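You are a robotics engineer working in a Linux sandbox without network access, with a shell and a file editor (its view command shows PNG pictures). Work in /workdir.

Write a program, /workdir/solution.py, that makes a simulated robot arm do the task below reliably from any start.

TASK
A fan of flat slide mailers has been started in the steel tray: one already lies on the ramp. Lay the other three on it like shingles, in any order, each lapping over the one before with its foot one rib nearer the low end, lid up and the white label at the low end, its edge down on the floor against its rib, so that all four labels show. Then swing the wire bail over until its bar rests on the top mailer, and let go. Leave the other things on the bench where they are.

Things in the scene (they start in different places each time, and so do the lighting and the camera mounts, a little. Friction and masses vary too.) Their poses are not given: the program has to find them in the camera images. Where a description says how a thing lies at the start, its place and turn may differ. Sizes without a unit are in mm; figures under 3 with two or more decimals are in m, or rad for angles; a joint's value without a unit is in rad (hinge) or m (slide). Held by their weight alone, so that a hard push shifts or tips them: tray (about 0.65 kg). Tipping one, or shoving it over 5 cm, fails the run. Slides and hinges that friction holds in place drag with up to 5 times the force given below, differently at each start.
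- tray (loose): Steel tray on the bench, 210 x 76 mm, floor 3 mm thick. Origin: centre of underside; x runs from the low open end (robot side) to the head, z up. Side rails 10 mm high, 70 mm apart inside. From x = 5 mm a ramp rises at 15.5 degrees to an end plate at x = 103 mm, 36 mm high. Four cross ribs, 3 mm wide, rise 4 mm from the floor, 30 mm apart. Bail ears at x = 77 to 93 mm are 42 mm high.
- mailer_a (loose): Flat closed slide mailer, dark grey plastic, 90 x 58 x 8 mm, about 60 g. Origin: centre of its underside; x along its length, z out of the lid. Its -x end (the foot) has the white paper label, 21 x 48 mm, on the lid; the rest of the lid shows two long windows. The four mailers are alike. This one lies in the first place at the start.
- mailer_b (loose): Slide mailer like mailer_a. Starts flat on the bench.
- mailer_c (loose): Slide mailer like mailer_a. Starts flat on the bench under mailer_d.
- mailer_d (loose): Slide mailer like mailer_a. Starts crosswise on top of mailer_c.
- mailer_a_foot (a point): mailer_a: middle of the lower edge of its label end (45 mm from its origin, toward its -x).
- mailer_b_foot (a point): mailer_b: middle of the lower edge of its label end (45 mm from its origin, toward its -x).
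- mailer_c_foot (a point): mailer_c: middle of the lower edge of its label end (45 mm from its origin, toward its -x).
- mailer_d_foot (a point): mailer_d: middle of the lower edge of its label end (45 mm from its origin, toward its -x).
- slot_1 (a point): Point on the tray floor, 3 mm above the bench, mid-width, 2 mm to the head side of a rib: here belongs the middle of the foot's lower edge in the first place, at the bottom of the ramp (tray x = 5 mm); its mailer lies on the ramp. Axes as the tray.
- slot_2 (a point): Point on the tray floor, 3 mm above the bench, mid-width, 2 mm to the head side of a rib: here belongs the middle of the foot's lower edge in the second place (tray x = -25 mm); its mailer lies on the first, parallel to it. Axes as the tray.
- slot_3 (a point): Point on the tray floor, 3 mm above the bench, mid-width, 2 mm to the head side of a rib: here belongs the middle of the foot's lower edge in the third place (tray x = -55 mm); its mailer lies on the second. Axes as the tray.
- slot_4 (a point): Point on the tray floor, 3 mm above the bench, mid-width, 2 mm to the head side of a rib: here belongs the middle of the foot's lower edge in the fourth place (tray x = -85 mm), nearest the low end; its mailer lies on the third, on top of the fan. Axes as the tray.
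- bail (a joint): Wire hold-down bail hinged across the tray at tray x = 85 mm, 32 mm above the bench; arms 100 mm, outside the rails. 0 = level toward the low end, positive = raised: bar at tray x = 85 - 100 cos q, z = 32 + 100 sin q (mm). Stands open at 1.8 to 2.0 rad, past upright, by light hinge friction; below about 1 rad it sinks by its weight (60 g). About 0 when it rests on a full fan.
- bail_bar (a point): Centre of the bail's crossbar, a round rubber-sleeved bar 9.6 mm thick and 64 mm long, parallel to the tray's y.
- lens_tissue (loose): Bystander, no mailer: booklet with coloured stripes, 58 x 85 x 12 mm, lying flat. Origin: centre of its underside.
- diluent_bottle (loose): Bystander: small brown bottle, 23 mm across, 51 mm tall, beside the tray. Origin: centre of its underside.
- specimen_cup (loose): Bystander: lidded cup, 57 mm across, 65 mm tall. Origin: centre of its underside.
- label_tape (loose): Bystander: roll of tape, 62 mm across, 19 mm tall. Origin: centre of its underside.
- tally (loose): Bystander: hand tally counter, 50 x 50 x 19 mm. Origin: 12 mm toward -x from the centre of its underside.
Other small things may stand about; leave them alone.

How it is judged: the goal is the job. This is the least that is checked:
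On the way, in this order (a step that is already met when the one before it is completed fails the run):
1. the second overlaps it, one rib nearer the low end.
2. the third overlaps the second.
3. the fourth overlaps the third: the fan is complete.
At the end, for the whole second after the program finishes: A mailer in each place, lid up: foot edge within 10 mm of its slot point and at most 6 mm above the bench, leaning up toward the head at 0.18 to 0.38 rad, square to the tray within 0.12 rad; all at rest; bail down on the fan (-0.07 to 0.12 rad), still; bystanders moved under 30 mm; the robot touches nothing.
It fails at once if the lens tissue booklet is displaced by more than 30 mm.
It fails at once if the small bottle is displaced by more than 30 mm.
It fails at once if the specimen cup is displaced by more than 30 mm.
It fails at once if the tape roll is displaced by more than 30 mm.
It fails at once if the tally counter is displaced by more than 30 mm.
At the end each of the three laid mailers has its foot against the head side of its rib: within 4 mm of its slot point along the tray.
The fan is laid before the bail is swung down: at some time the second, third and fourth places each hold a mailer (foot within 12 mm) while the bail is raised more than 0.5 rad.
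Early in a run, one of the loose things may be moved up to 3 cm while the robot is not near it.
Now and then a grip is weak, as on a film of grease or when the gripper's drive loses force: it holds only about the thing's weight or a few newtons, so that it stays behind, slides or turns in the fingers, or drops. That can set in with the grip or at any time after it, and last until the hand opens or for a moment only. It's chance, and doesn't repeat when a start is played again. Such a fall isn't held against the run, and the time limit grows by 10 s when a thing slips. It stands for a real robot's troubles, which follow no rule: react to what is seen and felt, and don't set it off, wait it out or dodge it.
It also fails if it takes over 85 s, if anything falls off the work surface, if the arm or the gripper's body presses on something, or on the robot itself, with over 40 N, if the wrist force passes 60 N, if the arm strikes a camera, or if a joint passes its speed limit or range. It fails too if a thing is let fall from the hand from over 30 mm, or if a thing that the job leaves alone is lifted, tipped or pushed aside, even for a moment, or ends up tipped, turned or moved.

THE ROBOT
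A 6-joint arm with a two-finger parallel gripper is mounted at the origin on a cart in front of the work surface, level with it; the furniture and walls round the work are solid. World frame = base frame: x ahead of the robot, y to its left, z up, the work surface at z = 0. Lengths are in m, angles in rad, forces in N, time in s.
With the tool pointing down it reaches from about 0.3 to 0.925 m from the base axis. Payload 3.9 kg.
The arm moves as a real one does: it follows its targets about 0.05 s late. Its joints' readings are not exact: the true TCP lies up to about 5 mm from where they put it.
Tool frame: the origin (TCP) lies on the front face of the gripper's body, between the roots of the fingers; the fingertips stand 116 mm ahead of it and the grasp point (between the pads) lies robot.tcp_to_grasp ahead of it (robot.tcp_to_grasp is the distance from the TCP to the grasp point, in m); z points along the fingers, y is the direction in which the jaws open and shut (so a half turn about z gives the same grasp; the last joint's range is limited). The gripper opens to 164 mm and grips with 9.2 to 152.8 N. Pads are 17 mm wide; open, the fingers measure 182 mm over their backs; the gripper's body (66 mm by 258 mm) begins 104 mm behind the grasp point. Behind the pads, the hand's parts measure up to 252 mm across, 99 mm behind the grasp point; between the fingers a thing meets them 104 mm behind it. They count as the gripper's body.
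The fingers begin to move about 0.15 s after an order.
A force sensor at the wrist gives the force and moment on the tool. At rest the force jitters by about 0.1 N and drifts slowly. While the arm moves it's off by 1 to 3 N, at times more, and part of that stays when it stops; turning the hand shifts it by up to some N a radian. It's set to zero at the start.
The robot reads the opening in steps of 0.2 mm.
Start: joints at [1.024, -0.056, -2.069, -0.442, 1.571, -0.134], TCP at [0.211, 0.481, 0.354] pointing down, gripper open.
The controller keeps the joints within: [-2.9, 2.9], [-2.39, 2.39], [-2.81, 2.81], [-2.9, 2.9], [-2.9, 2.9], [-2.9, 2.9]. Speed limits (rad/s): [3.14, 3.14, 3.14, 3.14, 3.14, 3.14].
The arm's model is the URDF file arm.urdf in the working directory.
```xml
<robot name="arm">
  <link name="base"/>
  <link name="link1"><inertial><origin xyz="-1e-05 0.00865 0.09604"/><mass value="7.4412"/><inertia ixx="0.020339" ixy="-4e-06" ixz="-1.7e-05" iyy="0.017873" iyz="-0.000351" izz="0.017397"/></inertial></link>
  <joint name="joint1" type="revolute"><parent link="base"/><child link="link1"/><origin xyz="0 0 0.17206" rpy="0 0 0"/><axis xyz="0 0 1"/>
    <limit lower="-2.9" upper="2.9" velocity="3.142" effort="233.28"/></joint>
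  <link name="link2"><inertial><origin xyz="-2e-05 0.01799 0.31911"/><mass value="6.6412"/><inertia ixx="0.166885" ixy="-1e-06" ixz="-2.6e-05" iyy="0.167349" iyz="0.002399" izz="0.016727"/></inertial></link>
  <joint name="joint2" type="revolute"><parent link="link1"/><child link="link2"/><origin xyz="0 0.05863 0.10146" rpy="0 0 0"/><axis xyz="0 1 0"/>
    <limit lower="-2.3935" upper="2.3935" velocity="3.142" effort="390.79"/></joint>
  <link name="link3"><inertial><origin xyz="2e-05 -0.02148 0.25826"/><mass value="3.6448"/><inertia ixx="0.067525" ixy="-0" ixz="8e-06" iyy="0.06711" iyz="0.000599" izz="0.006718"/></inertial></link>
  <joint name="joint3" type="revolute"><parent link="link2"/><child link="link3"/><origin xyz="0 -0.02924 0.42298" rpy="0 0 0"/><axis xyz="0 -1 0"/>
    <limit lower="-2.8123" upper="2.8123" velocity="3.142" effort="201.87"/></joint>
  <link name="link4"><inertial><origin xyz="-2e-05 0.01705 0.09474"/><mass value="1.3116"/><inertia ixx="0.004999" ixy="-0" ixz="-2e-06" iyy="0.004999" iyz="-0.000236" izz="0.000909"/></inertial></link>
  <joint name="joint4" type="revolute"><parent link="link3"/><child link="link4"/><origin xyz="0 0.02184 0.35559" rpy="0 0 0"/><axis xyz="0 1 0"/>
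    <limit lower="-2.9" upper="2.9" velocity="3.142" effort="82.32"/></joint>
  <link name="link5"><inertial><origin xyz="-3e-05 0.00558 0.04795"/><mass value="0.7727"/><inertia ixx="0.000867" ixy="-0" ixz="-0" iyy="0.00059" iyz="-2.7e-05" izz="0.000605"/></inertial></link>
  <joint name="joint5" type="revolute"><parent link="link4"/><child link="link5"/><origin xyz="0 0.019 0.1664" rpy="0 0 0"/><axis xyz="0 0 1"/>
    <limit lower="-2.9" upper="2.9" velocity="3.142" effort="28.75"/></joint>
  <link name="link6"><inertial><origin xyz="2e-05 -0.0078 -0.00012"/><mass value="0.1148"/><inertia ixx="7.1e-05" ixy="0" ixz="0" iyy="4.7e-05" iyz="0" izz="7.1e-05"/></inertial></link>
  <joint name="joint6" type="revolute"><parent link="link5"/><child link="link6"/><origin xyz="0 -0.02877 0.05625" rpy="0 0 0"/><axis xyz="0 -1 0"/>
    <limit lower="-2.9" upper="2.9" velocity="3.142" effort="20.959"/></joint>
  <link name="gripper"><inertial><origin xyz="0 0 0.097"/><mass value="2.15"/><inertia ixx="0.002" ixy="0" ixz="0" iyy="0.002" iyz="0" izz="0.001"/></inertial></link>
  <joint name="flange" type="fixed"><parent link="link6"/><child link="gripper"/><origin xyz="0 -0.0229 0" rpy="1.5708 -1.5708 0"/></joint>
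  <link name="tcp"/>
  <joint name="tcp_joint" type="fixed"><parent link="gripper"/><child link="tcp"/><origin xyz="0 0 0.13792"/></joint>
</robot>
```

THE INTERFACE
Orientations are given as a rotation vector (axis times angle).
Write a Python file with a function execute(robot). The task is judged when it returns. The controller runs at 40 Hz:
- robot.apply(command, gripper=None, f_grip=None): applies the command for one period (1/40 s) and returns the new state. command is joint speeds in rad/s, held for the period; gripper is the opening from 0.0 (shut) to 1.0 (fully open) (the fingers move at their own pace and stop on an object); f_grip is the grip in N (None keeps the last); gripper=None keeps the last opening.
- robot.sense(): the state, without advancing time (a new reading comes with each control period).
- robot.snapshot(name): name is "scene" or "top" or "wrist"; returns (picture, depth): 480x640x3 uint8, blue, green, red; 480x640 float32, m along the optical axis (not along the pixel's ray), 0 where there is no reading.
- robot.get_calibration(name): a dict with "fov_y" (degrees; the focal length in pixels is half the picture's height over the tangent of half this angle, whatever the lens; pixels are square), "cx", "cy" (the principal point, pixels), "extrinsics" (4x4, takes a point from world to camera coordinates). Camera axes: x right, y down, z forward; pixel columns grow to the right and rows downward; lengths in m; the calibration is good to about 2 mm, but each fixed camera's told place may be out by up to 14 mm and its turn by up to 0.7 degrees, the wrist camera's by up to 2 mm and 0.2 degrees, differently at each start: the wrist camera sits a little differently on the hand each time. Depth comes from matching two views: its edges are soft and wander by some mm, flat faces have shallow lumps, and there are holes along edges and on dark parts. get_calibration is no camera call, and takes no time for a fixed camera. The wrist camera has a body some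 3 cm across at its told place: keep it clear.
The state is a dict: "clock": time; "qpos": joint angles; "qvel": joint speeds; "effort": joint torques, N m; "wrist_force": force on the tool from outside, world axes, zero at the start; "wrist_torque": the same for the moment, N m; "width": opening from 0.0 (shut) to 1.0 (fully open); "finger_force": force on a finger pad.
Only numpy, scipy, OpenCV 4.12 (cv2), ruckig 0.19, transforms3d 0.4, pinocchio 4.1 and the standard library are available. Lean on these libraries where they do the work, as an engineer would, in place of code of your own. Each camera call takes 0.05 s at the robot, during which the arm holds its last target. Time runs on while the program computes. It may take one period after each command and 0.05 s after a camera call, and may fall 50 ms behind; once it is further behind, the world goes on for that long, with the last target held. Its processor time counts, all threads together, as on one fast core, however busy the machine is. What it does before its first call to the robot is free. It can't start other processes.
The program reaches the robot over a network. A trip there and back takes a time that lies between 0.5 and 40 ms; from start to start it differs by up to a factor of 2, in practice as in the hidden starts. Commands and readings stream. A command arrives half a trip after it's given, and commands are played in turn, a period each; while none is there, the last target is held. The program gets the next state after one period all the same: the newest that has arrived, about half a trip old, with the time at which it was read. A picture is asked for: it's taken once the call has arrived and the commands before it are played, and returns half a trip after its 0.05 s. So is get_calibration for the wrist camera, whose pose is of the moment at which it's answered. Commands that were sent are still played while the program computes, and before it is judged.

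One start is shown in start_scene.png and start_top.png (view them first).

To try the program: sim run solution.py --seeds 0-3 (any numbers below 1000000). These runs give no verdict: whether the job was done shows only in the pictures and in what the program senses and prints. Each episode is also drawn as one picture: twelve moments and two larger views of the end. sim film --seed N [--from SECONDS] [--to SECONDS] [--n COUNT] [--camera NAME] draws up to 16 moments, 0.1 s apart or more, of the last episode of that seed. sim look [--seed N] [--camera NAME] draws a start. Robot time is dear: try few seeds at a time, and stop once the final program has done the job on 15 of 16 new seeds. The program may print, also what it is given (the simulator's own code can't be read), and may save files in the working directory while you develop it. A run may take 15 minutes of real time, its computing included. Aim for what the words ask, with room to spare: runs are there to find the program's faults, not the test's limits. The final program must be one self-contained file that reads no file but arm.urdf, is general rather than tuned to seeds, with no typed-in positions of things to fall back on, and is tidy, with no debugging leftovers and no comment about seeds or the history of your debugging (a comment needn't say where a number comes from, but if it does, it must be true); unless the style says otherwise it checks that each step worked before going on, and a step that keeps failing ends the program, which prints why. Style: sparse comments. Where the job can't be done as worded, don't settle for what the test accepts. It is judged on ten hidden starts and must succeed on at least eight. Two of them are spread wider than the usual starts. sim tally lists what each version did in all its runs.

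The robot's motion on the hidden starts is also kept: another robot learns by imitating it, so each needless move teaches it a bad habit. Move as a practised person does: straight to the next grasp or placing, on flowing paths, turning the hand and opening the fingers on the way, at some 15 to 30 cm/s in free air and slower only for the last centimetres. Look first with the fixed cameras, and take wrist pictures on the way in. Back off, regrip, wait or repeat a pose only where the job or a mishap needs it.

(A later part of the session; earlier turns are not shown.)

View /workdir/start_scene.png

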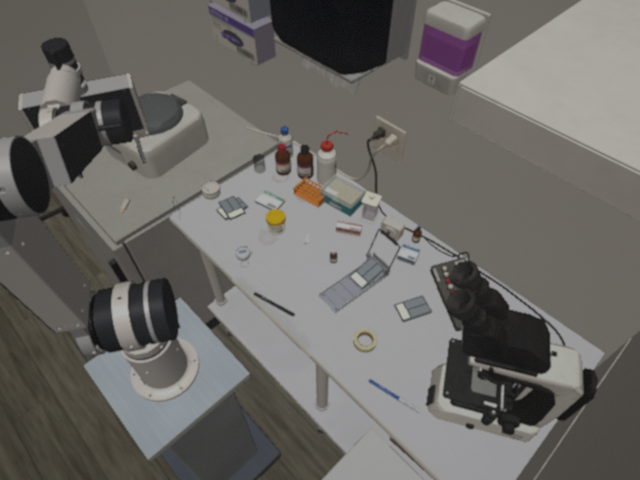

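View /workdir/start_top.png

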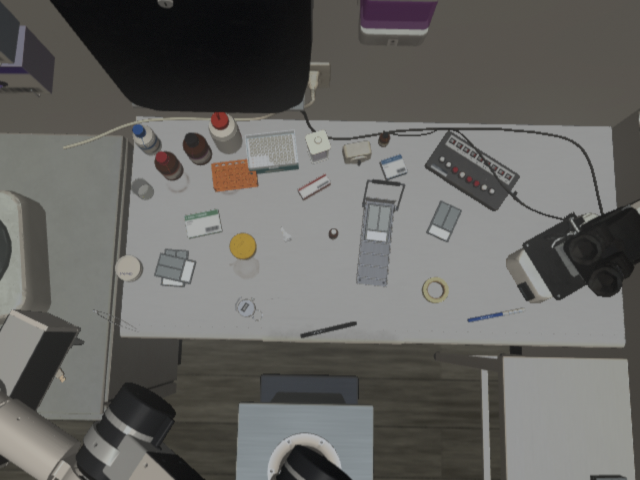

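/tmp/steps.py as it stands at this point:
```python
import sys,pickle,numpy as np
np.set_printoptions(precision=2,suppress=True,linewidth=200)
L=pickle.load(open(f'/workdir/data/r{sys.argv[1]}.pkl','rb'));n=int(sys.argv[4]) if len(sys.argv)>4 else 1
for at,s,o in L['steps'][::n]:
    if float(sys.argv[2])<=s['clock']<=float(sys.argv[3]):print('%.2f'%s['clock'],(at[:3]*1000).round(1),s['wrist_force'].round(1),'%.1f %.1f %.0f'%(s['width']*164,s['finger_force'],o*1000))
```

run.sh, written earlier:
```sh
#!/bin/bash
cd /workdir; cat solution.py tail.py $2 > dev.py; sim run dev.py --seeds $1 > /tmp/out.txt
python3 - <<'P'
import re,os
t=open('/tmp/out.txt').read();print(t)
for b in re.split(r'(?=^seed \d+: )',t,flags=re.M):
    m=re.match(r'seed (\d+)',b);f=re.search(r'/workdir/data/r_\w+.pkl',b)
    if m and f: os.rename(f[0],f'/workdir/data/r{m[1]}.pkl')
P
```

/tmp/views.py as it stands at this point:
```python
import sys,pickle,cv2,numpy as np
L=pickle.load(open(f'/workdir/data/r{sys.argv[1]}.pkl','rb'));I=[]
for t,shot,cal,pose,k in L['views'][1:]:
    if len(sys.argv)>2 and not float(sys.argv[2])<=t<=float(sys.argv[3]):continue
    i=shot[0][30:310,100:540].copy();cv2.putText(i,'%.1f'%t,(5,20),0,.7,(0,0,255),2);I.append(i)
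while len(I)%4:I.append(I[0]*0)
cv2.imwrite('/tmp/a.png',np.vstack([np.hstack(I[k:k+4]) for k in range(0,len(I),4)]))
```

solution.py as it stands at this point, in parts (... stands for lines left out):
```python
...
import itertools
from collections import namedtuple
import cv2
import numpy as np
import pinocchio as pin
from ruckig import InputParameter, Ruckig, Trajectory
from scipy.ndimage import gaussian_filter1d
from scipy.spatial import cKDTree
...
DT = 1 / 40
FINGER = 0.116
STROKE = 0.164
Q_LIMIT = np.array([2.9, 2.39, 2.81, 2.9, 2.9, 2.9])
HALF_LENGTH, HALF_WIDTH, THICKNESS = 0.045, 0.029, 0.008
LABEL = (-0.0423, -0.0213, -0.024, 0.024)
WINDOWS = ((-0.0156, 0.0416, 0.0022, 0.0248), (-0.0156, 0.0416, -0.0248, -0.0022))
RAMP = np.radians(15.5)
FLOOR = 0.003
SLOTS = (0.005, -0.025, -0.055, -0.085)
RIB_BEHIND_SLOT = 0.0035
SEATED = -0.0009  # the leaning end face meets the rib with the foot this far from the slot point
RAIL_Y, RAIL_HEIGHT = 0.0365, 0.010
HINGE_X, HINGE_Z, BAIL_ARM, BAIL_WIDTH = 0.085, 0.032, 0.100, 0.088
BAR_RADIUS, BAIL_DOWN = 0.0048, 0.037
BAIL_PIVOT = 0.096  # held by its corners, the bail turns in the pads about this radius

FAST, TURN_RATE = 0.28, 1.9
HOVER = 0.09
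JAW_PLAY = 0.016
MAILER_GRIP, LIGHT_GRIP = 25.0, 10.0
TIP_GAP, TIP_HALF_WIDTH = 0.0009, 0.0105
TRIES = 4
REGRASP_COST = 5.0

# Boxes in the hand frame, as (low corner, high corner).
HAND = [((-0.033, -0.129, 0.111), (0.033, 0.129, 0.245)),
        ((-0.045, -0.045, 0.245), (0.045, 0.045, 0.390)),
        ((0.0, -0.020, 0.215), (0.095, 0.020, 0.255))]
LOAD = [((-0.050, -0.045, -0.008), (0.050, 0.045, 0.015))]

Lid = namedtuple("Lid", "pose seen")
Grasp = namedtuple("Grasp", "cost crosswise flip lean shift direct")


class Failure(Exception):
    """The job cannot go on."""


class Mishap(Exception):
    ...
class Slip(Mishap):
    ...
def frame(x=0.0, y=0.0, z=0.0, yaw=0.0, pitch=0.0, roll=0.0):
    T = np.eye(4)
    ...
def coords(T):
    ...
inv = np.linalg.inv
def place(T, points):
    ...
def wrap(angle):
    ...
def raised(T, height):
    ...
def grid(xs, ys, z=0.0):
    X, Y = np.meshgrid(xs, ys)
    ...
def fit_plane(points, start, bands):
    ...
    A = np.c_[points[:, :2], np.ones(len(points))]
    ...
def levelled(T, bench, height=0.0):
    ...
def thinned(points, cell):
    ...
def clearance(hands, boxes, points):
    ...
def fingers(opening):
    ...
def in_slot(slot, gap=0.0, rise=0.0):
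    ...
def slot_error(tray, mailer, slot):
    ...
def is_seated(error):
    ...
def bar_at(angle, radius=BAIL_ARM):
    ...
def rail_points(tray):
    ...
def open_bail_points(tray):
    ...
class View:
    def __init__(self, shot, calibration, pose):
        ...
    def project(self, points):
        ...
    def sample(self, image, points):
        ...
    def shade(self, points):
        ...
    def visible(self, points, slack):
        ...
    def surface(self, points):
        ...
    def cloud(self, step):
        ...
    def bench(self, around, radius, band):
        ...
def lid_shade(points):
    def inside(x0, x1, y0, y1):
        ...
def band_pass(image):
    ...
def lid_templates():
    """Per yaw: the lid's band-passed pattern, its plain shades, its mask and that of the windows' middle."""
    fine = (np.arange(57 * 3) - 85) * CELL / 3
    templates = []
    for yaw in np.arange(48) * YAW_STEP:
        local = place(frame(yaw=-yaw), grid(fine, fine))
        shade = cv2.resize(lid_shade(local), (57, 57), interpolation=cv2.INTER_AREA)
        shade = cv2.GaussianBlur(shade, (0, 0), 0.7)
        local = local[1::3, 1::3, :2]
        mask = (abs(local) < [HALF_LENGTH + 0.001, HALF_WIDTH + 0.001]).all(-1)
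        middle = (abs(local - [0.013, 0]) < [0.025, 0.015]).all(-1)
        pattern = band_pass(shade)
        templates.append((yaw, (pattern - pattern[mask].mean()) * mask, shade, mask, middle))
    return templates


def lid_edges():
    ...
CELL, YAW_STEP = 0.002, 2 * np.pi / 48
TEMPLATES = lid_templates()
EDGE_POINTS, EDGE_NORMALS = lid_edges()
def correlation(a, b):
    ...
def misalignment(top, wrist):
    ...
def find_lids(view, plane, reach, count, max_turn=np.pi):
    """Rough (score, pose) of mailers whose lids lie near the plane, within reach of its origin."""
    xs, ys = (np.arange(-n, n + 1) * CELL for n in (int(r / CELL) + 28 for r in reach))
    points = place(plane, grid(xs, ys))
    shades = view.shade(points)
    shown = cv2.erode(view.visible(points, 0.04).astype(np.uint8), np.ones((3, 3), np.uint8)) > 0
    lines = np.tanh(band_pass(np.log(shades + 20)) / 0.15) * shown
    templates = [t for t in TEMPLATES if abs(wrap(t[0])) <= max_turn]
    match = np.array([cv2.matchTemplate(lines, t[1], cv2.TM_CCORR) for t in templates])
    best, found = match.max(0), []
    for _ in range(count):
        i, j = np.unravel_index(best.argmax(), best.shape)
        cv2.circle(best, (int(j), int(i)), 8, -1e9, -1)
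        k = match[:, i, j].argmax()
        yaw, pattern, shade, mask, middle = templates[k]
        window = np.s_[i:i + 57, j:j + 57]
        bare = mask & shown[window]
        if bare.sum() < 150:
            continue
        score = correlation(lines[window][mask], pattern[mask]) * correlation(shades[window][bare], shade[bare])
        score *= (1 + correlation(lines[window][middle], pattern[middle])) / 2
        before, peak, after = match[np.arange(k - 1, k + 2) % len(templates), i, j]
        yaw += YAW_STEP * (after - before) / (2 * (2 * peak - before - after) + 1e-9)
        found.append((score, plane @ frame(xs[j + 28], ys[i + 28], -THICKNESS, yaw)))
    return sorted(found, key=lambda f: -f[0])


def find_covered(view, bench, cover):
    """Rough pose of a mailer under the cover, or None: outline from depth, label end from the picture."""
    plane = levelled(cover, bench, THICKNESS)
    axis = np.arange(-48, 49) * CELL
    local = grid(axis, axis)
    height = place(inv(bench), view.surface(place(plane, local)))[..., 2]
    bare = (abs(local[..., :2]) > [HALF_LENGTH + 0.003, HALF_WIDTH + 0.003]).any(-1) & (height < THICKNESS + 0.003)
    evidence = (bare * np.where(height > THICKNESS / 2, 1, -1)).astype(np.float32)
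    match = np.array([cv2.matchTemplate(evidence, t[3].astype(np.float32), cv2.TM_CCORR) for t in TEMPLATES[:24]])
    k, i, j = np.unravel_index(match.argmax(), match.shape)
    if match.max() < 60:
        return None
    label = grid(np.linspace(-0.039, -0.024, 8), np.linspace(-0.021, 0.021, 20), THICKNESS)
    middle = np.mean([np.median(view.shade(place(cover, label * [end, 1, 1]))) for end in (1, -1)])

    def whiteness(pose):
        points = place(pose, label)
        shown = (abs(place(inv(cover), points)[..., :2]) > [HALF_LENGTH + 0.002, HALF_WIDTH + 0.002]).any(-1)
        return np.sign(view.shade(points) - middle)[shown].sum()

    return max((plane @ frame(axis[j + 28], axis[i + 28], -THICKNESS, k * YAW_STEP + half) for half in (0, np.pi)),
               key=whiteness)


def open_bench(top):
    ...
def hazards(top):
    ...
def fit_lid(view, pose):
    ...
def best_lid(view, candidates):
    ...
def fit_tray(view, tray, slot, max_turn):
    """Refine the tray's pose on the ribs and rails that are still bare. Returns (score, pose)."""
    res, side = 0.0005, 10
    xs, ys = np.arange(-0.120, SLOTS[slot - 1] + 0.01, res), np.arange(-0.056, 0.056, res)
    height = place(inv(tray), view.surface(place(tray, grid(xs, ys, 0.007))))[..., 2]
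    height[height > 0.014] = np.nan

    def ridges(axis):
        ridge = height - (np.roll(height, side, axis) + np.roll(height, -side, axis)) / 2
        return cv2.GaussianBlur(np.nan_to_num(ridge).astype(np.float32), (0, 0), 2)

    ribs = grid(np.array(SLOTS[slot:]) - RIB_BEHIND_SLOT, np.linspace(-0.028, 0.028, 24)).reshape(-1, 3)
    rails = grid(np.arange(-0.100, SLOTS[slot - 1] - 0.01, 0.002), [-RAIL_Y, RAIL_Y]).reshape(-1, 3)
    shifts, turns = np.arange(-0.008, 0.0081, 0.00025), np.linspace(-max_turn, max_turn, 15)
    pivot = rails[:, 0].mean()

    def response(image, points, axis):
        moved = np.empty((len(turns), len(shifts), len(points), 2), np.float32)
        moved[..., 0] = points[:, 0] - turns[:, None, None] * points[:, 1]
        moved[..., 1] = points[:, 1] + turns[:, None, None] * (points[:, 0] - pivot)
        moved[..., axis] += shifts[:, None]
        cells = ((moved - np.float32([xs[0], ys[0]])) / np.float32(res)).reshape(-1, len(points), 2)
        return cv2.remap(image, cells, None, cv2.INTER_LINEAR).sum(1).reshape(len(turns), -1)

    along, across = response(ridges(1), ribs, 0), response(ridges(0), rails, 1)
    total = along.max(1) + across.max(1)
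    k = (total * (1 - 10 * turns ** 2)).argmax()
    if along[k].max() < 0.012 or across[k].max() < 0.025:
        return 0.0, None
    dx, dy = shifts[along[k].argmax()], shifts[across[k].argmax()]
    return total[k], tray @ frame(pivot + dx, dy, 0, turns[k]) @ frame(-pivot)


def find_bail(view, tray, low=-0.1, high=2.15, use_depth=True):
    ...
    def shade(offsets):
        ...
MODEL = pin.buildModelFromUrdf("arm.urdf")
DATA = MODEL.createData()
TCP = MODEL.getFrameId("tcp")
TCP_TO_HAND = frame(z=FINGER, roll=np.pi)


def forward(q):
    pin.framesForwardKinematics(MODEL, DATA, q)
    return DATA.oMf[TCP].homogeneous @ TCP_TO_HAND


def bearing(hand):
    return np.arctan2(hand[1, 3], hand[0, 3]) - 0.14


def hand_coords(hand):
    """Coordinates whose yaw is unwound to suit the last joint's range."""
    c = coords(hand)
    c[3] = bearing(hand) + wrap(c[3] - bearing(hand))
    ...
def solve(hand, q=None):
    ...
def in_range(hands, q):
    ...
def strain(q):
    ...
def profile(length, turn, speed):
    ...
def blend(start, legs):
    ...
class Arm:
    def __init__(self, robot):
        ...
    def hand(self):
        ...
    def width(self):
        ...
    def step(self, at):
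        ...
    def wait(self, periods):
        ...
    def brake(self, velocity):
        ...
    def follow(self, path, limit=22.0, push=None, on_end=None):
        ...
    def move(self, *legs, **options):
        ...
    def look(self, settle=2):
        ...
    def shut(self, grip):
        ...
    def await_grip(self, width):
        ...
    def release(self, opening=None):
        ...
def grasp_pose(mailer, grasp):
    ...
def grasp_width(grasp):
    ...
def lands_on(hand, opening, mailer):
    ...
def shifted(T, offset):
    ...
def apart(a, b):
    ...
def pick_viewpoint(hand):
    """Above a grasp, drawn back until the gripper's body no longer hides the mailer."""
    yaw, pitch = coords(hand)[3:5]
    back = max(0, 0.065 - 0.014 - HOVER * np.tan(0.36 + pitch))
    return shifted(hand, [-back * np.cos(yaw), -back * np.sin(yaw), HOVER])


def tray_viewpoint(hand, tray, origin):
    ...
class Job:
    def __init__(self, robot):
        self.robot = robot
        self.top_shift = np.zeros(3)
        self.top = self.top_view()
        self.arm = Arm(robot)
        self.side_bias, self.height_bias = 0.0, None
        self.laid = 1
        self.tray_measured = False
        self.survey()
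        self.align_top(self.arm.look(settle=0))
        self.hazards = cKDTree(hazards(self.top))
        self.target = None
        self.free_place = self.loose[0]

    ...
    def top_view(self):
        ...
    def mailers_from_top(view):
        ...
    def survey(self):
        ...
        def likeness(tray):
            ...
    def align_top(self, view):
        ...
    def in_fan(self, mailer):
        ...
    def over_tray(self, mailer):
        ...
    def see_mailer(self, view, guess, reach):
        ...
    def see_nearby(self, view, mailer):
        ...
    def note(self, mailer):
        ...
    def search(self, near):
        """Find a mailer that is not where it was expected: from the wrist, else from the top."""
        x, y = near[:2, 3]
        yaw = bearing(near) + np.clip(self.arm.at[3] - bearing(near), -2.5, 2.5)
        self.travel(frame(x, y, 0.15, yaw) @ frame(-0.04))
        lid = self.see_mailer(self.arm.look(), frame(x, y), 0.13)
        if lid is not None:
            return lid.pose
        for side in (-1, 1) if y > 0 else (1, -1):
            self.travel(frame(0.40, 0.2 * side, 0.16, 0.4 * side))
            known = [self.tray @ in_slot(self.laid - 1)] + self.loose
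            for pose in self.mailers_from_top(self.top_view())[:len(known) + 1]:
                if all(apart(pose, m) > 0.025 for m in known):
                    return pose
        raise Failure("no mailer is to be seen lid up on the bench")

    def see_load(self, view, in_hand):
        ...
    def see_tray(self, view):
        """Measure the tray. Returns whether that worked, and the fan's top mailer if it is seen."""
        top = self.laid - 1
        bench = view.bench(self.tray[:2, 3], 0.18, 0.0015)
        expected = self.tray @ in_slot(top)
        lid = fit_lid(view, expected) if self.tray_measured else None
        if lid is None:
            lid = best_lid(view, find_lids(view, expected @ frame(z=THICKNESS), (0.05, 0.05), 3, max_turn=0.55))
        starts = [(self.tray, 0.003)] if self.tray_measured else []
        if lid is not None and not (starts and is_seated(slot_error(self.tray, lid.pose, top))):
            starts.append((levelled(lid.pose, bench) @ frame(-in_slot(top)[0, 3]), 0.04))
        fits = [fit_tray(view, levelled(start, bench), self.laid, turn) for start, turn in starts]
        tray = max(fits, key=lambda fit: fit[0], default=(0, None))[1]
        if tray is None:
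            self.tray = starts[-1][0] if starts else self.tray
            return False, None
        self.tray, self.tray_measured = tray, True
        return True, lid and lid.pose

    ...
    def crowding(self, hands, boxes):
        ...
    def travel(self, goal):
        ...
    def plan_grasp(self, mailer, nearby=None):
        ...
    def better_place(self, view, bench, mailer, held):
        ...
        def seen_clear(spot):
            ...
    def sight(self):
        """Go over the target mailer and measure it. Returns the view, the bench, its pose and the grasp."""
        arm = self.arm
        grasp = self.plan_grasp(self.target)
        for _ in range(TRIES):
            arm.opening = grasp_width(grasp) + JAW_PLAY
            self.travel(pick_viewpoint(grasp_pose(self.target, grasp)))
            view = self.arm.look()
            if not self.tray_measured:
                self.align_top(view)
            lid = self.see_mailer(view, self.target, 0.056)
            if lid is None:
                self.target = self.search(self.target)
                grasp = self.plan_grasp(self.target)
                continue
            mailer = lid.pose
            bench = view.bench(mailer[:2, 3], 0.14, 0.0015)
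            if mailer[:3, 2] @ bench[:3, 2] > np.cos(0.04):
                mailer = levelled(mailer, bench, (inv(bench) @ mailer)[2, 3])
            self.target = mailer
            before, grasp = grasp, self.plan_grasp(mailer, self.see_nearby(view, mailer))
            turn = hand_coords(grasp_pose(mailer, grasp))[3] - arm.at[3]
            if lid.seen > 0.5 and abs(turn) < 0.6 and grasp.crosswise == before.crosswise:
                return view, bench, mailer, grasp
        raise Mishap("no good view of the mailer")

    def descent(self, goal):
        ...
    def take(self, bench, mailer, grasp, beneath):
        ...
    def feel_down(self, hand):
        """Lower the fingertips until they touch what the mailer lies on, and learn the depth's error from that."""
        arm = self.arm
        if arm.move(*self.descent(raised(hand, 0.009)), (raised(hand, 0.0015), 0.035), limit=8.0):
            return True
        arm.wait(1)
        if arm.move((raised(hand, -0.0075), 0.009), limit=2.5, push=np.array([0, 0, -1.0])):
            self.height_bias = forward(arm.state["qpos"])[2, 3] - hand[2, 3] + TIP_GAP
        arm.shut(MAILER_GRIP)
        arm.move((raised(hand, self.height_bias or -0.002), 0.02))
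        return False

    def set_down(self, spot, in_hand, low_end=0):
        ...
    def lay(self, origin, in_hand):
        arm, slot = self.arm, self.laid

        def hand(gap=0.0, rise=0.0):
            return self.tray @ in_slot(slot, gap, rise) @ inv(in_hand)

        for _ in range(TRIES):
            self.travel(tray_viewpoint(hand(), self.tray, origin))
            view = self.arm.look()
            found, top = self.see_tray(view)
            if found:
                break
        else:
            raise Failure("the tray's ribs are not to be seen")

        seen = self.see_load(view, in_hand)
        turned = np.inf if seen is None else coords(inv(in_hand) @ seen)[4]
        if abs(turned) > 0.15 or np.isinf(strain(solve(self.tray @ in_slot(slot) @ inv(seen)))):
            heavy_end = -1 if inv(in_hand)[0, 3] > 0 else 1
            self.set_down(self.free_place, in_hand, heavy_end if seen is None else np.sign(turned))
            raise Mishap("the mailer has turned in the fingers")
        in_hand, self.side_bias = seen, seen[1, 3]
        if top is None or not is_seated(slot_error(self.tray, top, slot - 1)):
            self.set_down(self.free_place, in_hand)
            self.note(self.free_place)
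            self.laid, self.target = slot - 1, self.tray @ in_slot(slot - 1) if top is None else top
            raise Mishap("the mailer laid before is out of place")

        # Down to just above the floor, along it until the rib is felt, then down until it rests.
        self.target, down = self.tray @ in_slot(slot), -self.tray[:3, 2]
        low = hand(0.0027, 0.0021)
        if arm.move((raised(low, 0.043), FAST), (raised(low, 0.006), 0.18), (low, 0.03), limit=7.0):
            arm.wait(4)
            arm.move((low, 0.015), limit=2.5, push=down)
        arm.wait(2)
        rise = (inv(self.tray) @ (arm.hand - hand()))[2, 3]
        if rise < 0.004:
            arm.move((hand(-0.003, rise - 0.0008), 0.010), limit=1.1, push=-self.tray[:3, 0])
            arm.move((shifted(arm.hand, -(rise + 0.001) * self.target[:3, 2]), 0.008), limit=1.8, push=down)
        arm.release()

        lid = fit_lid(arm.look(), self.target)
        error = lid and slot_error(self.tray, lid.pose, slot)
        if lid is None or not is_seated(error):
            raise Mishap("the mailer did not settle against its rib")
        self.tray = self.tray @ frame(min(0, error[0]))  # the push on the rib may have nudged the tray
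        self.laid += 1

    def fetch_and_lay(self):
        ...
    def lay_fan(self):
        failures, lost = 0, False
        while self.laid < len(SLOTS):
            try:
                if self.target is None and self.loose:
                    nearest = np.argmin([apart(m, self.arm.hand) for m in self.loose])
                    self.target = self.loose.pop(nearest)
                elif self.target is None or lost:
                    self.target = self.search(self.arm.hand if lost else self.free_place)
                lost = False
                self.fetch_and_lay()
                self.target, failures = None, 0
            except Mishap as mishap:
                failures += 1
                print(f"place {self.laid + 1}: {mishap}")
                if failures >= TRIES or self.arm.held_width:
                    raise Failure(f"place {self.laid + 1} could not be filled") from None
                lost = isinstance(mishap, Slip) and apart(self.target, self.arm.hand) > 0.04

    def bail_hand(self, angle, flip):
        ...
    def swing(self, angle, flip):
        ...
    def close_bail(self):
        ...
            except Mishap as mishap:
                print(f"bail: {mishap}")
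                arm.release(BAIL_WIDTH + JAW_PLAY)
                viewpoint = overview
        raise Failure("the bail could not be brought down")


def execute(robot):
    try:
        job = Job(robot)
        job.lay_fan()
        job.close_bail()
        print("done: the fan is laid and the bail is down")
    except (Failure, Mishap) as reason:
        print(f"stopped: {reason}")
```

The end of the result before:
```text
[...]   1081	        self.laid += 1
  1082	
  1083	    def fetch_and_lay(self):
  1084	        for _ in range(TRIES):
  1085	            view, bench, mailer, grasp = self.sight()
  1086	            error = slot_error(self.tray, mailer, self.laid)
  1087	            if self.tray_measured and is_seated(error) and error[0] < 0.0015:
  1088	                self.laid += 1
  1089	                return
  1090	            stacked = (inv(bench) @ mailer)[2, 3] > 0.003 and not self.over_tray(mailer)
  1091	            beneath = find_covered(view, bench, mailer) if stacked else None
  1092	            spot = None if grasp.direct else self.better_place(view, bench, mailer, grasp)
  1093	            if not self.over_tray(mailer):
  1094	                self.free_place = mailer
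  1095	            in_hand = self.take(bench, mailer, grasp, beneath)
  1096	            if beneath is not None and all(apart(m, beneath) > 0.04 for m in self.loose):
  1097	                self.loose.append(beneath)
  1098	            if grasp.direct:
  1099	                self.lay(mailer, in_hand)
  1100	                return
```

```bash
cd /workdir; python3 - <<'E'
s=open('solution.py').read()
def R(a,b):
    global s
    assert a in s,a
    s=s.replace(a,b)
def B(a,b,c):
    global s
    i=s.index(a);j=s.index(b,i);s=s[:i]+c+s[j:]
R("SLOTS[slot - 1] + 0.01, res)","SLOTS[slot] + 0.04, res)");R("SLOTS[slot - 1] - 0.01, 0.002)","SLOTS[slot] + 0.02, 0.002)")
R('''        lid = fit_lid(view, expected) if self.tray_measured else None
        if lid is None:
''','''        lid = fit_lid(view, expected) if self.tray_measured and self.laid else None
        if lid is None and self.laid:
''')
R("        if top is None or not is_seated(slot_error(self.tray, top, slot - 1)):","        if slot and (top is None or not is_seated(slot_error(self.tray, top, slot - 1))):")
R('''        self.travel(frame(x, y, 0.15, yaw) @ frame(-0.04))
''','''        over = frame(x, y, 0.15, yaw) @ frame(-0.04)
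        hands = [shifted(over, [0, -np.sign(y) * inward, 0]) for inward in (0, 0.04, 0.08, 0.12)]
        self.travel(min(hands, key=lambda hand: round(self.crowding([hand], HAND) + min(strain(solve(hand)), 99))))
''')
R("failures, lost = 0, False","failures, lost = [0] * len(SLOTS), False")
R("self.target, failures = None, 0","self.target = None")
R("                failures += 1\n","                failures[self.laid] += 1\n")
R("if failures >= TRIES or","if failures[self.laid] > TRIES or")
R('''def bearing(hand):
''','''def bearing(hand):
    """Roughly the first joint's angle for this place."""
''')
R("    back = max(0, 0.065 - 0.014 - HOVER * np.tan(0.36 + pitch))","    back = max(0, 0.05 - HOVER * np.tan(SIGHT_LIMIT + pitch))")
R("HOVER = 0.09\n","HOVER = 0.09\nSIGHT_LIMIT = 0.36  # slant of the wrist camera's last ray that passes the gripper's body\n")
R('Grasp = namedtuple','Template = namedtuple("Template", "yaw pattern shade mask middle")\nGrasp = namedtuple')
R("templates.append((yaw, (pattern - pattern[mask].mean()) * mask, shade, mask, middle))","templates.append(Template(yaw, (pattern - pattern[mask].mean()) * mask, shade, mask, middle))")
R("wrap(t[0])","wrap(t.yaw)");R("lines, t[1],","lines, t.pattern,");R("t[3].astype","t.mask.astype")
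R("self.arm.look()\n            found","arm.look()\n            found");R("view = self.arm.look()\n            if not","view = arm.look()\n            if not")
R("        arm.move((raised(hand, self.height_bias or -0.002), 0.02))","        arm.move((raised(hand, -0.002 if self.height_bias is None else self.height_bias), 0.02))")
R("hide" if False else "def execute(robot):","def execute(robot):")
open('solution.py','w').write(s)
E
cat > force.py <<'E'
_sl = Job.see_load; _st = Job.see_tray; _n = {'l': 0, 't': 0}
def sl(s, v, h):
    _n['l'] += 1
    return None if _n['l'] == 1 else _sl(s, v, h)
def st(s, v):
    _n['t'] += 1; r = _st(s, v)
    return (r[0], r[1] @ frame(0.006)) if _n['t'] == 3 else r
Job.see_load = sl; Job.see_tray = st
E
./run.sh 28 force.py | grep -v -E ' (load|beneath) '; ./run.sh 29-30 inject.py | grep -v -E ' (load|grip|beneath|tray) '
```

```text
seed 28: ran (57.68 s, 1.4 s of it while the program computed)
  peaks (forces smoothed over 0.04 s; joint_speed as a share of its limit): {'wrist_N': 8.89, 'joint_speed': 0.62}
  printed:
      3.7 sight [ 0.5984 -0.2577 -0.0043  1.7868 -0.0083  0.0087] h 0.33 [0.7  0.   0.   0.17 0.   1.  ] shift [ 0.008 -0.018]
      5.7 felt False 1.32
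      5.9 grip 57.5 25.0
      7.8 tray True [ 0.5379 -0.0638 -0.0048 -0.2857  0.0046 -0.0023] [1.023, 1.0, -0.02, 0.0, -0.002, -0.003]
    place 2: the mailer has turned in the fingers
     12.7 sight [ 0.5973 -0.258  -0.0043  1.7879 -0.0079  0.0091] h 0.34 [0.71 0.   0.   0.17 0.   1.  ] shift [ 0.008 -0.018]
     14.2 grip 57.5 25.0
     16.2 tray True [ 0.5373 -0.0642 -0.0048 -0.2853  0.0055 -0.0025] [1.363, 1.316, 0.228, 0.001, 0.0, -0.001]
     18.6 laid [1.087, 0.517, 0.971, -0.001, 0.003, 0.002]
     20.5 sight [ 0.5006 -0.3295  0.0039 -2.3074 -0.0068 -0.0092] h 8.29 [0.82 0.   0.   0.05 0.   1.  ] shift [ 0.008 -0.018]
     22.1 grip 57.5 25.0
     24.0 tray True [ 0.5386 -0.0635 -0.0052 -0.2853  0.0047 -0.0026] [0.165, 0.395, 0.163, 0.0, 0.003, -0.008]
    place 2: the mailer laid before is out of place
     29.2 sight [ 0.5551 -0.0692  0.0107 -0.2825 -0.261  -0.0065] h 15.05 [0.02 0.   0.   0.17 0.   1.  ] shift [ 0.008 -0.018]
     31.0 sight [ 0.5014 -0.3306  0.004  -2.3065 -0.0057 -0.0084] h 8.25 [0.81 0.   0.   0.05 0.   1.  ] shift [ 0.008 -0.018]
     32.6 grip 57.5 25.0
     34.5 tray True [ 0.5384 -0.0639 -0.0053 -0.2849  0.005  -0.0031] [0.198, 0.653, 0.288, 0.001, 0.005, -0.005]
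     36.7 laid [-0.359, 0.364, 0.992, -0.001, 0.003, -0.001]
     38.6 sight [ 0.4986 -0.332  -0.0042  2.4858 -0.009   0.0056] h 0.26 [4.55 1.   0.   0.05 0.   0.  ] shift [ 0.008 -0.018]
     38.6 spot [ 0.4636 -0.332  -0.0041  2.9859 -0.0106  0.0006]
     40.2 grip 89.6 25.0
     44.7 sight [ 0.4623 -0.3322 -0.0046  2.9867 -0.012  -0.002 ] h 0.33 [0.76 0.   0.   0.17 0.   1.  ] shift [ 0.008 -0.018]
     46.2 grip 57.5 25.0
     48.7 tray True [ 0.5374 -0.0626 -0.005  -0.2849  0.0042 -0.0023] [0.214, 0.407, 0.203, 0.0, 0.004, -0.001]
     50.9 laid [0.755, 0.546, 0.631, 0.0, -0.002, -0.007]
     52.4 bail [0.953 1.808]
     53.3 grip 87.6 10.0
     56.2 bail [1.3648 0.038 ]
    done: the fan is laid and the bail is down
     56.2 WEAK 172 [5.5417, 46.6583, 47.0333, 47.4083, 47.7833, 48.1583, 48.5333, 48.9667, 49.3417, 49.7167, 50.0917, 50.4667]
     56.2 fan [None, None, [-1.795, 0.417, -0.177, 0.027]]
     56.2 /workdir/data/r_057e89cf.pkl
seed 28 drawn, picture: /workdir/pics/film_48_28.png
1 run

seed 29: ran (41.47 s, 1.56 s of it while the program computed)
  peaks (forces smoothed over 0.04 s; joint_speed as a share of its limit): {'wrist_N': 9.64, 'joint_speed': 0.63}
  printed:
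      2.4 sight [ 0.5752  0.338  -0.0019 -2.9238 -0.0035  0.0034] h -0.11 [5.05 0.   1.   0.05 0.   0.  ] shift [-0.004 -0.012]
      2.4 spot [ 0.5999  0.3132 -0.0017  2.8594 -0.0014  0.0047]
      4.5 felt False -0.75
      5.4 INJECT 1 [0.5875 0.3256 0.082 ]
      8.5 sight [ 0.5999  0.3116 -0.0018  2.8427 -0.0041  0.0106] h -0.04 [0.69 0.   0.   0.17 0.   1.  ] shift [ 0.    -0.012]
     15.1 laid [0.437, 0.34, -0.088, -0.001, 0.001, -0.0]
     17.5 sight [ 0.4243 -0.2592  0.0062 -3.0239 -0.0089 -0.002 ] h 8.18 [0.76 0.   0.   0.17 0.   1.  ] shift [ 0.    -0.012]
     21.9 INJECT 2 [ 0.4527 -0.1438  0.078 ]
     23.2 sight [ 0.4806 -0.1017  0.0127 -0.1754 -0.2655 -0.0051] h 14.9 [0.04 0.   0.   0.17 0.   1.  ] shift [ 0.    -0.012]
     25.9 sight [ 0.4265 -0.2609 -0.002   2.1984 -0.0083  0.0092] h 0.14 [0.91 0.   0.   0.17 0.   1.  ] shift [ 0.    -0.012]
     32.1 laid [-0.519, -0.019, 0.02, -0.001, 0.001, -0.002]
     33.5 bail [1.0924 1.82  ]
     34.8 INJECT 3 [ 0.5649 -0.1189  0.1185]
     36.5 bail [1.0979 1.238 ]
     40.0 bail [1.2712 0.02  ]
    done: the fan is laid and the bail is down
     40.0 fan [None, None, [-1.048, -0.773, 0.349, 0.028]]
     40.0 /workdir/data/r_05e0b0aa.pkl
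seed 30: ran (44.0 s, 1.74 s of it while the program computed)
  peaks (forces smoothed over 0.04 s; joint_speed as a share of its limit): {'wrist_N': 30.7, 'joint_speed': 0.66}
  printed:
      2.3 sight [ 0.5628  0.3658 -0.0013 -1.4352 -0.006  -0.0011] h 0.26 [4.55 1.   0.   0.05 0.   0.  ] shift [ 0.008 -0.004]
      2.3 spot [ 0.5628  0.3658 -0.0013 -0.9352 -0.0047 -0.0039]
      4.5 felt False -1.13
      5.8 INJECT 1 [0.5628 0.3659 0.0032]
      7.9 sight [ 0.564   0.3668 -0.0014 -0.9356 -0.0055 -0.0029] h 0.04 [0.6  0.   0.   0.17 0.   1.  ] shift [ 0.008 -0.006]
     15.0 laid [-0.352, -0.215, 0.098, -0.002, 0.006, -0.003]
     16.4 sight [ 0.5311 -0.3566  0.0065  2.3377 -0.0106  0.0002] h 8.13 [4.56 1.   1.   0.05 0.   0.  ] shift [ 0.008 -0.006]
     16.4 spot [ 0.56   -0.1    -0.0016  2.3377 -0.      0.    ]
     23.9 sight [ 0.5615 -0.1002 -0.002   2.3347 -0.0025  0.0053] h 0.1 [0.91 0.   1.   0.17 0.   1.  ] shift [ 0.008 -0.006]
     28.6 INJECT 2 [ 0.4265 -0.2294  0.0332]
     28.9   guard True limit 7.0 left mm [ 0.   0.  -1.9] dF [-6.3  4.  20.6]
     30.0 sight [ 0.4268 -0.2285  0.0132 -0.0225 -0.255  -0.0024] h 14.84 [0.32 0.   1.   0.17 0.   1.  ] shift [ 0.008 -0.006]
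     31.4 sight [ 0.5368 -0.3659 -0.0014  1.2412  0.0029  0.0069] h 0.15 [0.74 0.   1.   0.17 0.   1.  ] shift [ 0.008 -0.006]
     36.9 laid [0.627, -0.631, -0.615, -0.0, -0.0, -0.003]
     38.4 bail [1.9592 1.934 ]
     40.1 INJECT 3 [ 0.4725 -0.2305  0.1032]
     41.6   guard False limit 2.0 left mm [0. 0. 0.] dF [-0.3 -0.9  0.6]
     42.5 bail [1.5185 0.038 ]
    done: the fan is laid and the bail is down
     42.5 fan [None, None, None]
     42.5 /workdir/data/r_0570ea7e.pkl
seed 29 drawn, picture: /workdir/pics/film_50_29.png
seed 30 drawn, picture: /workdir/pics/film_50_30.png
2 run
```

```bash
cd /workdir; python3 /tmp/steps.py 30 39.9 41.9 2; python3 /tmp/views.py 30 34 50
```

View /workdir/pics/film_50_30.png

```text
39.91 [ 496.9 -231.2  114.3] [-0.2  0.4  1.1] 87.6 10.0 0
39.96 [ 489.6 -231.   111.8] [ 0.8 -0.1  1.3] 87.6 10.0 0
40.01 [ 482.6 -230.8  108.8] [0.  1.3 2.9] 87.6 10.0 0
40.06 [ 475.8 -230.6  105.2] [-0.5  1.2  1.9] 87.6 10.0 0
40.11 [ 469.3 -230.4  101.1] [-1.4  0.9  2.3] 87.6 10.0 0
40.16 [ 463.2 -230.3   96.4] [-1.4  0.3  3.1] 87.6 10.0 0
40.21 [ 457.5 -230.1   91.3] [ 1.5 -0.7  1.4] 87.6 10.0 0
40.26 [ 452.2 -230.    85.8] [-0.8 -0.1  1.9] 88.4 0.8 0
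40.31 [ 447.3 -229.8   79.8] [-0.3 -0.3  0.5] 91.1 0.0 0
40.36 [ 443.  -229.7   73.5] [-1.  -1.6 -0. ] 91.6 0.0 0
40.41 [ 439.1 -229.6   66.9] [-1.4  1.1  2.6] 87.4 3.3 0
40.46 [ 435.8 -229.5   59.9] [-2.3  0.1  1.4] 86.6 10.0 0
40.51 [ 433.1 -229.4   52.8] [-2.2 -1.1  1.7] 86.6 10.0 0
40.56 [ 431.  -229.4   45.5] [-3.9 -0.7  1.1] 86.6 10.0 0
40.61 [ 429.6 -229.3   39. ] [-2.6  0.8  0.3] 86.6 10.0 0
40.66 [ 428.9 -229.3   34.3] [-2.9 -0.2 -0.8] 86.6 10.0 0
40.71 [ 428.6 -229.3   32.2] [-2.8 -0.2 -1.3] 86.6 10.0 0
40.76 [ 428.6 -229.3   31.6] [-2.6 -0.  -0.5] 86.6 10.0 0
40.81 [ 428.6 -229.3   31.6] [-2.1  0.4  0.1] 86.6 10.0 0
40.86 [ 428.6 -229.3   31.5] [-1.6  0.7  0.1] 86.6 10.0 0
40.91 [ 428.5 -229.3   31.1] [-1.8  1.  -0. ] 86.6 10.0 0
40.96 [ 428.5 -229.3   30.5] [-2.1  1.5  0.8] 86.6 10.0 0
41.01 [ 428.5 -229.3   30. ] [-1.2  0.8  0.5] 86.6 10.0 0
41.06 [ 428.5 -229.3   29.4] [-1.6  1.1  0.4] 86.6 10.0 0
41.11 [ 428.4 -229.3   28.8] [-2.2  0.8  0.3] 86.6 10.0 0
41.16 [ 428.4 -229.3   28.2] [-1.9  0.4  0.6] 86.6 10.0 0
41.21 [ 428.4 -229.3   27.6] [-1.9  1.1  0.4] 86.6 10.0 0
41.26 [ 428.3 -229.3   27. ] [-1.9  0.6  0.4] 86.6 10.0 0
41.31 [ 428.3 -229.3   26.5] [-1.9  0.6 -0.1] 86.6 10.0 0
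41.36 [ 428.3 -229.3   25.9] [-1.7  0.7  0.1] 86.6 10.0 0
41.41 [ 428.2 -229.3   25.3] [-1.7  0.4  0.2] 86.6 10.0 0
41.46 [ 428.2 -229.3   24.7] [-2.2 -0.2  0.3] 86.6 10.0 0
41.51 [ 428.2 -229.3   24.1] [-2.5 -0.4  0.2] 86.6 10.0 0
41.56 [ 428.1 -229.2   23.6] [-2.2 -0.3  0.8] 86.6 10.0 0
41.61 [ 428.1 -229.2   23.4] [-2.1 -0.7  0.2] 86.6 10.0 0
41.66 [ 428.1 -229.2   23.4] [-2.2 -0.7  0. ] 86.6 10.0 104
41.71 [ 428.1 -229.2   23.4] [-2.2 -0.5  0.4] 86.6 10.0 104
41.76 [ 428.1 -229.2   23.4] [-2.2 -0.7  0.4] 86.6 10.0 104
41.81 [ 428.1 -229.2   23.4] [-0.1 -0.4  0.3] 89.1 0.0 104
41.86 [ 428.1 -229.2   23.4] [-0.1 -0.3  0.2] 94.8 0.0 104
```

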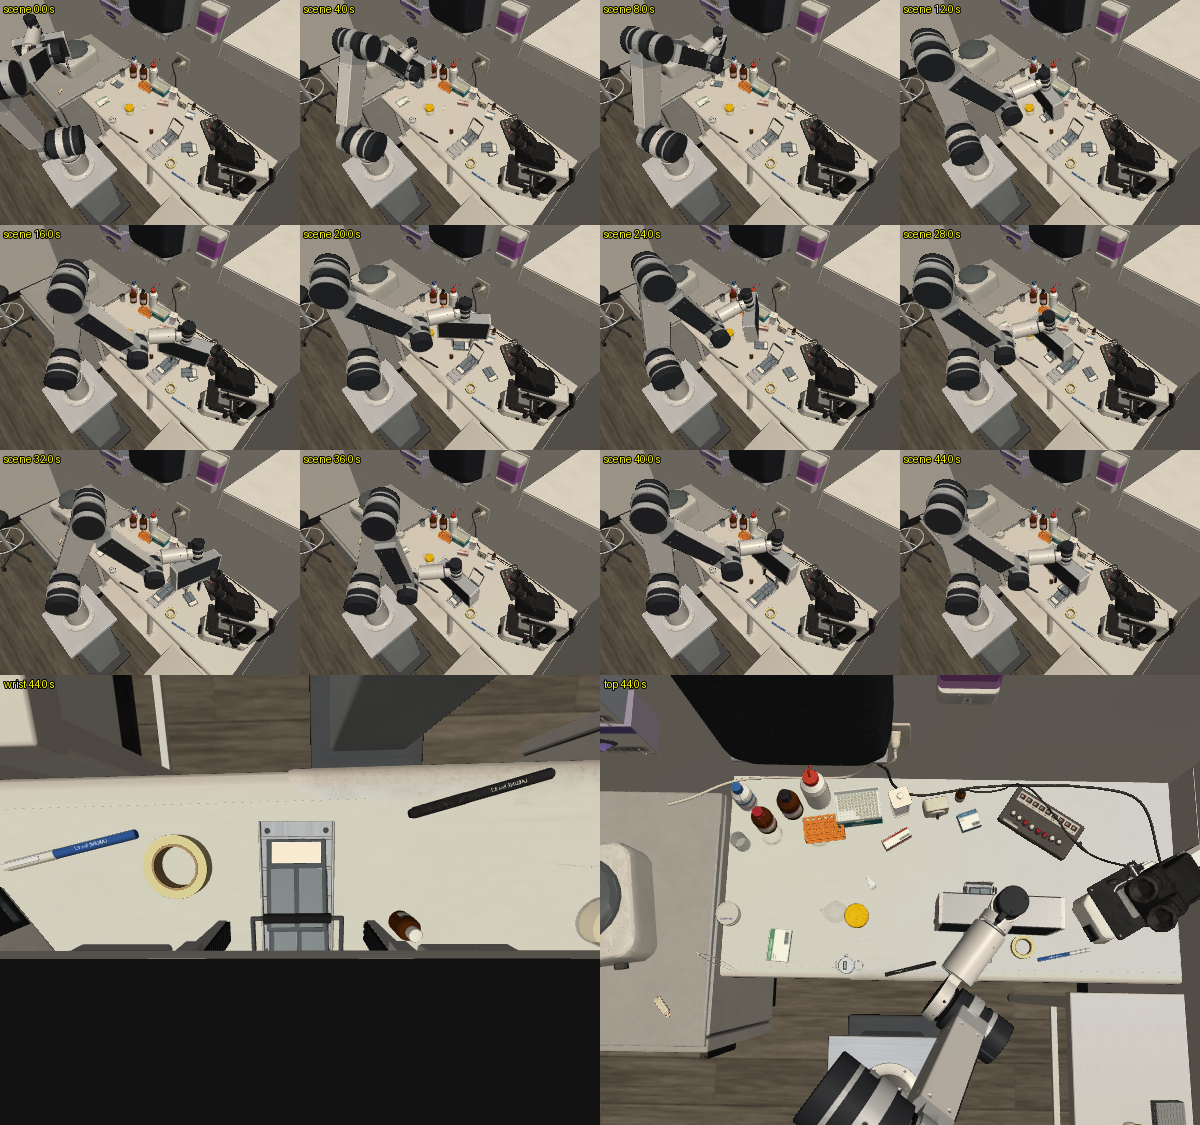

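```bash
cd /workdir; python3 -m pyflakes solution.py 2>/dev/null; sim run solution.py --seeds 1000-1007 | tee /tmp/f1.txt | grep -v drawn; cat > /tmp/ends.py <<'E'
import re,sys,cv2,numpy as np
I=[]
for sd,p in re.findall(r'seed (\d+) drawn, picture: (\S+)',open(sys.argv[1]).read()):
    i=cv2.imread(p);w=cv2.resize(i[760:960,200:400],(300,300),interpolation=cv2.INTER_CUBIC);t=i[750:1000,690:1200];t=cv2.resize(t,(612,300))
    o=np.hstack([w,t]);cv2.putText(o,sd,(5,20),0,.7,(0,0,255),2);I.append(o)
if len(I)%2:I.append(I[0]*0)
cv2.imwrite('/tmp/a.png',np.vstack([np.hstack(I[k:k+2]) for k in range(0,len(I),2)]))
E
python3 /tmp/ends.py /tmp/f1.txt
```

View /tmp/a.png

```text
seed 1000: ran (33.66 s, 0.65 s of it while the program computed)
  peaks (forces smoothed over 0.04 s; joint_speed as a share of its limit): {'wrist_N': 8.37, 'joint_speed': 0.59}
  printed:
    done: the fan is laid and the bail is down
seed 1001: ran (32.16 s, 1.73 s of it while the program computed)
  peaks (forces smoothed over 0.04 s; joint_speed as a share of its limit): {'wrist_N': 14.31, 'joint_speed': 0.67}
  printed:
    stopped: the tray's ribs are not to be seen
seed 1002: ran (35.78 s, 1.03 s of it while the program computed)
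  peaks (forces smoothed over 0.04 s; joint_speed as a share of its limit): {'wrist_N': 12.92, 'joint_speed': 0.33}
  printed:
    place 4: the mailer did not settle against its rib
    done: the fan is laid and the bail is down
seed 1003: ran (34.24 s, 0.82 s of it while the program computed)
  peaks (forces smoothed over 0.04 s; joint_speed as a share of its limit): {'wrist_N': 11.63, 'joint_speed': 0.64}
  printed:
    done: the fan is laid and the bail is down
seed 1004: ran (39.4 s, 1.15 s of it while the program computed)
  peaks (forces smoothed over 0.04 s; joint_speed as a share of its limit): {'wrist_N': 8.11, 'joint_speed': 0.65}
  printed:
    done: the fan is laid and the bail is down
seed 1005: ran (32.67 s, 0.68 s of it while the program computed)
  peaks (forces smoothed over 0.04 s; joint_speed as a share of its limit): {'wrist_N': 14.66, 'joint_speed': 0.46}
  printed:
    done: the fan is laid and the bail is down
seed 1006: ran (40.34 s, 0.92 s of it while the program computed)
  peaks (forces smoothed over 0.04 s; joint_speed as a share of its limit): {'wrist_N': 12.91, 'joint_speed': 0.58}
  printed:
    done: the fan is laid and the bail is down
seed 1007: ran (39.25 s, 0.83 s of it while the program computed)
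  peaks (forces smoothed over 0.04 s; joint_speed as a share of its limit): {'wrist_N': 10.61, 'joint_speed': 0.61}
  printed:
    done: the fan is laid and the bail is down
8 run
```

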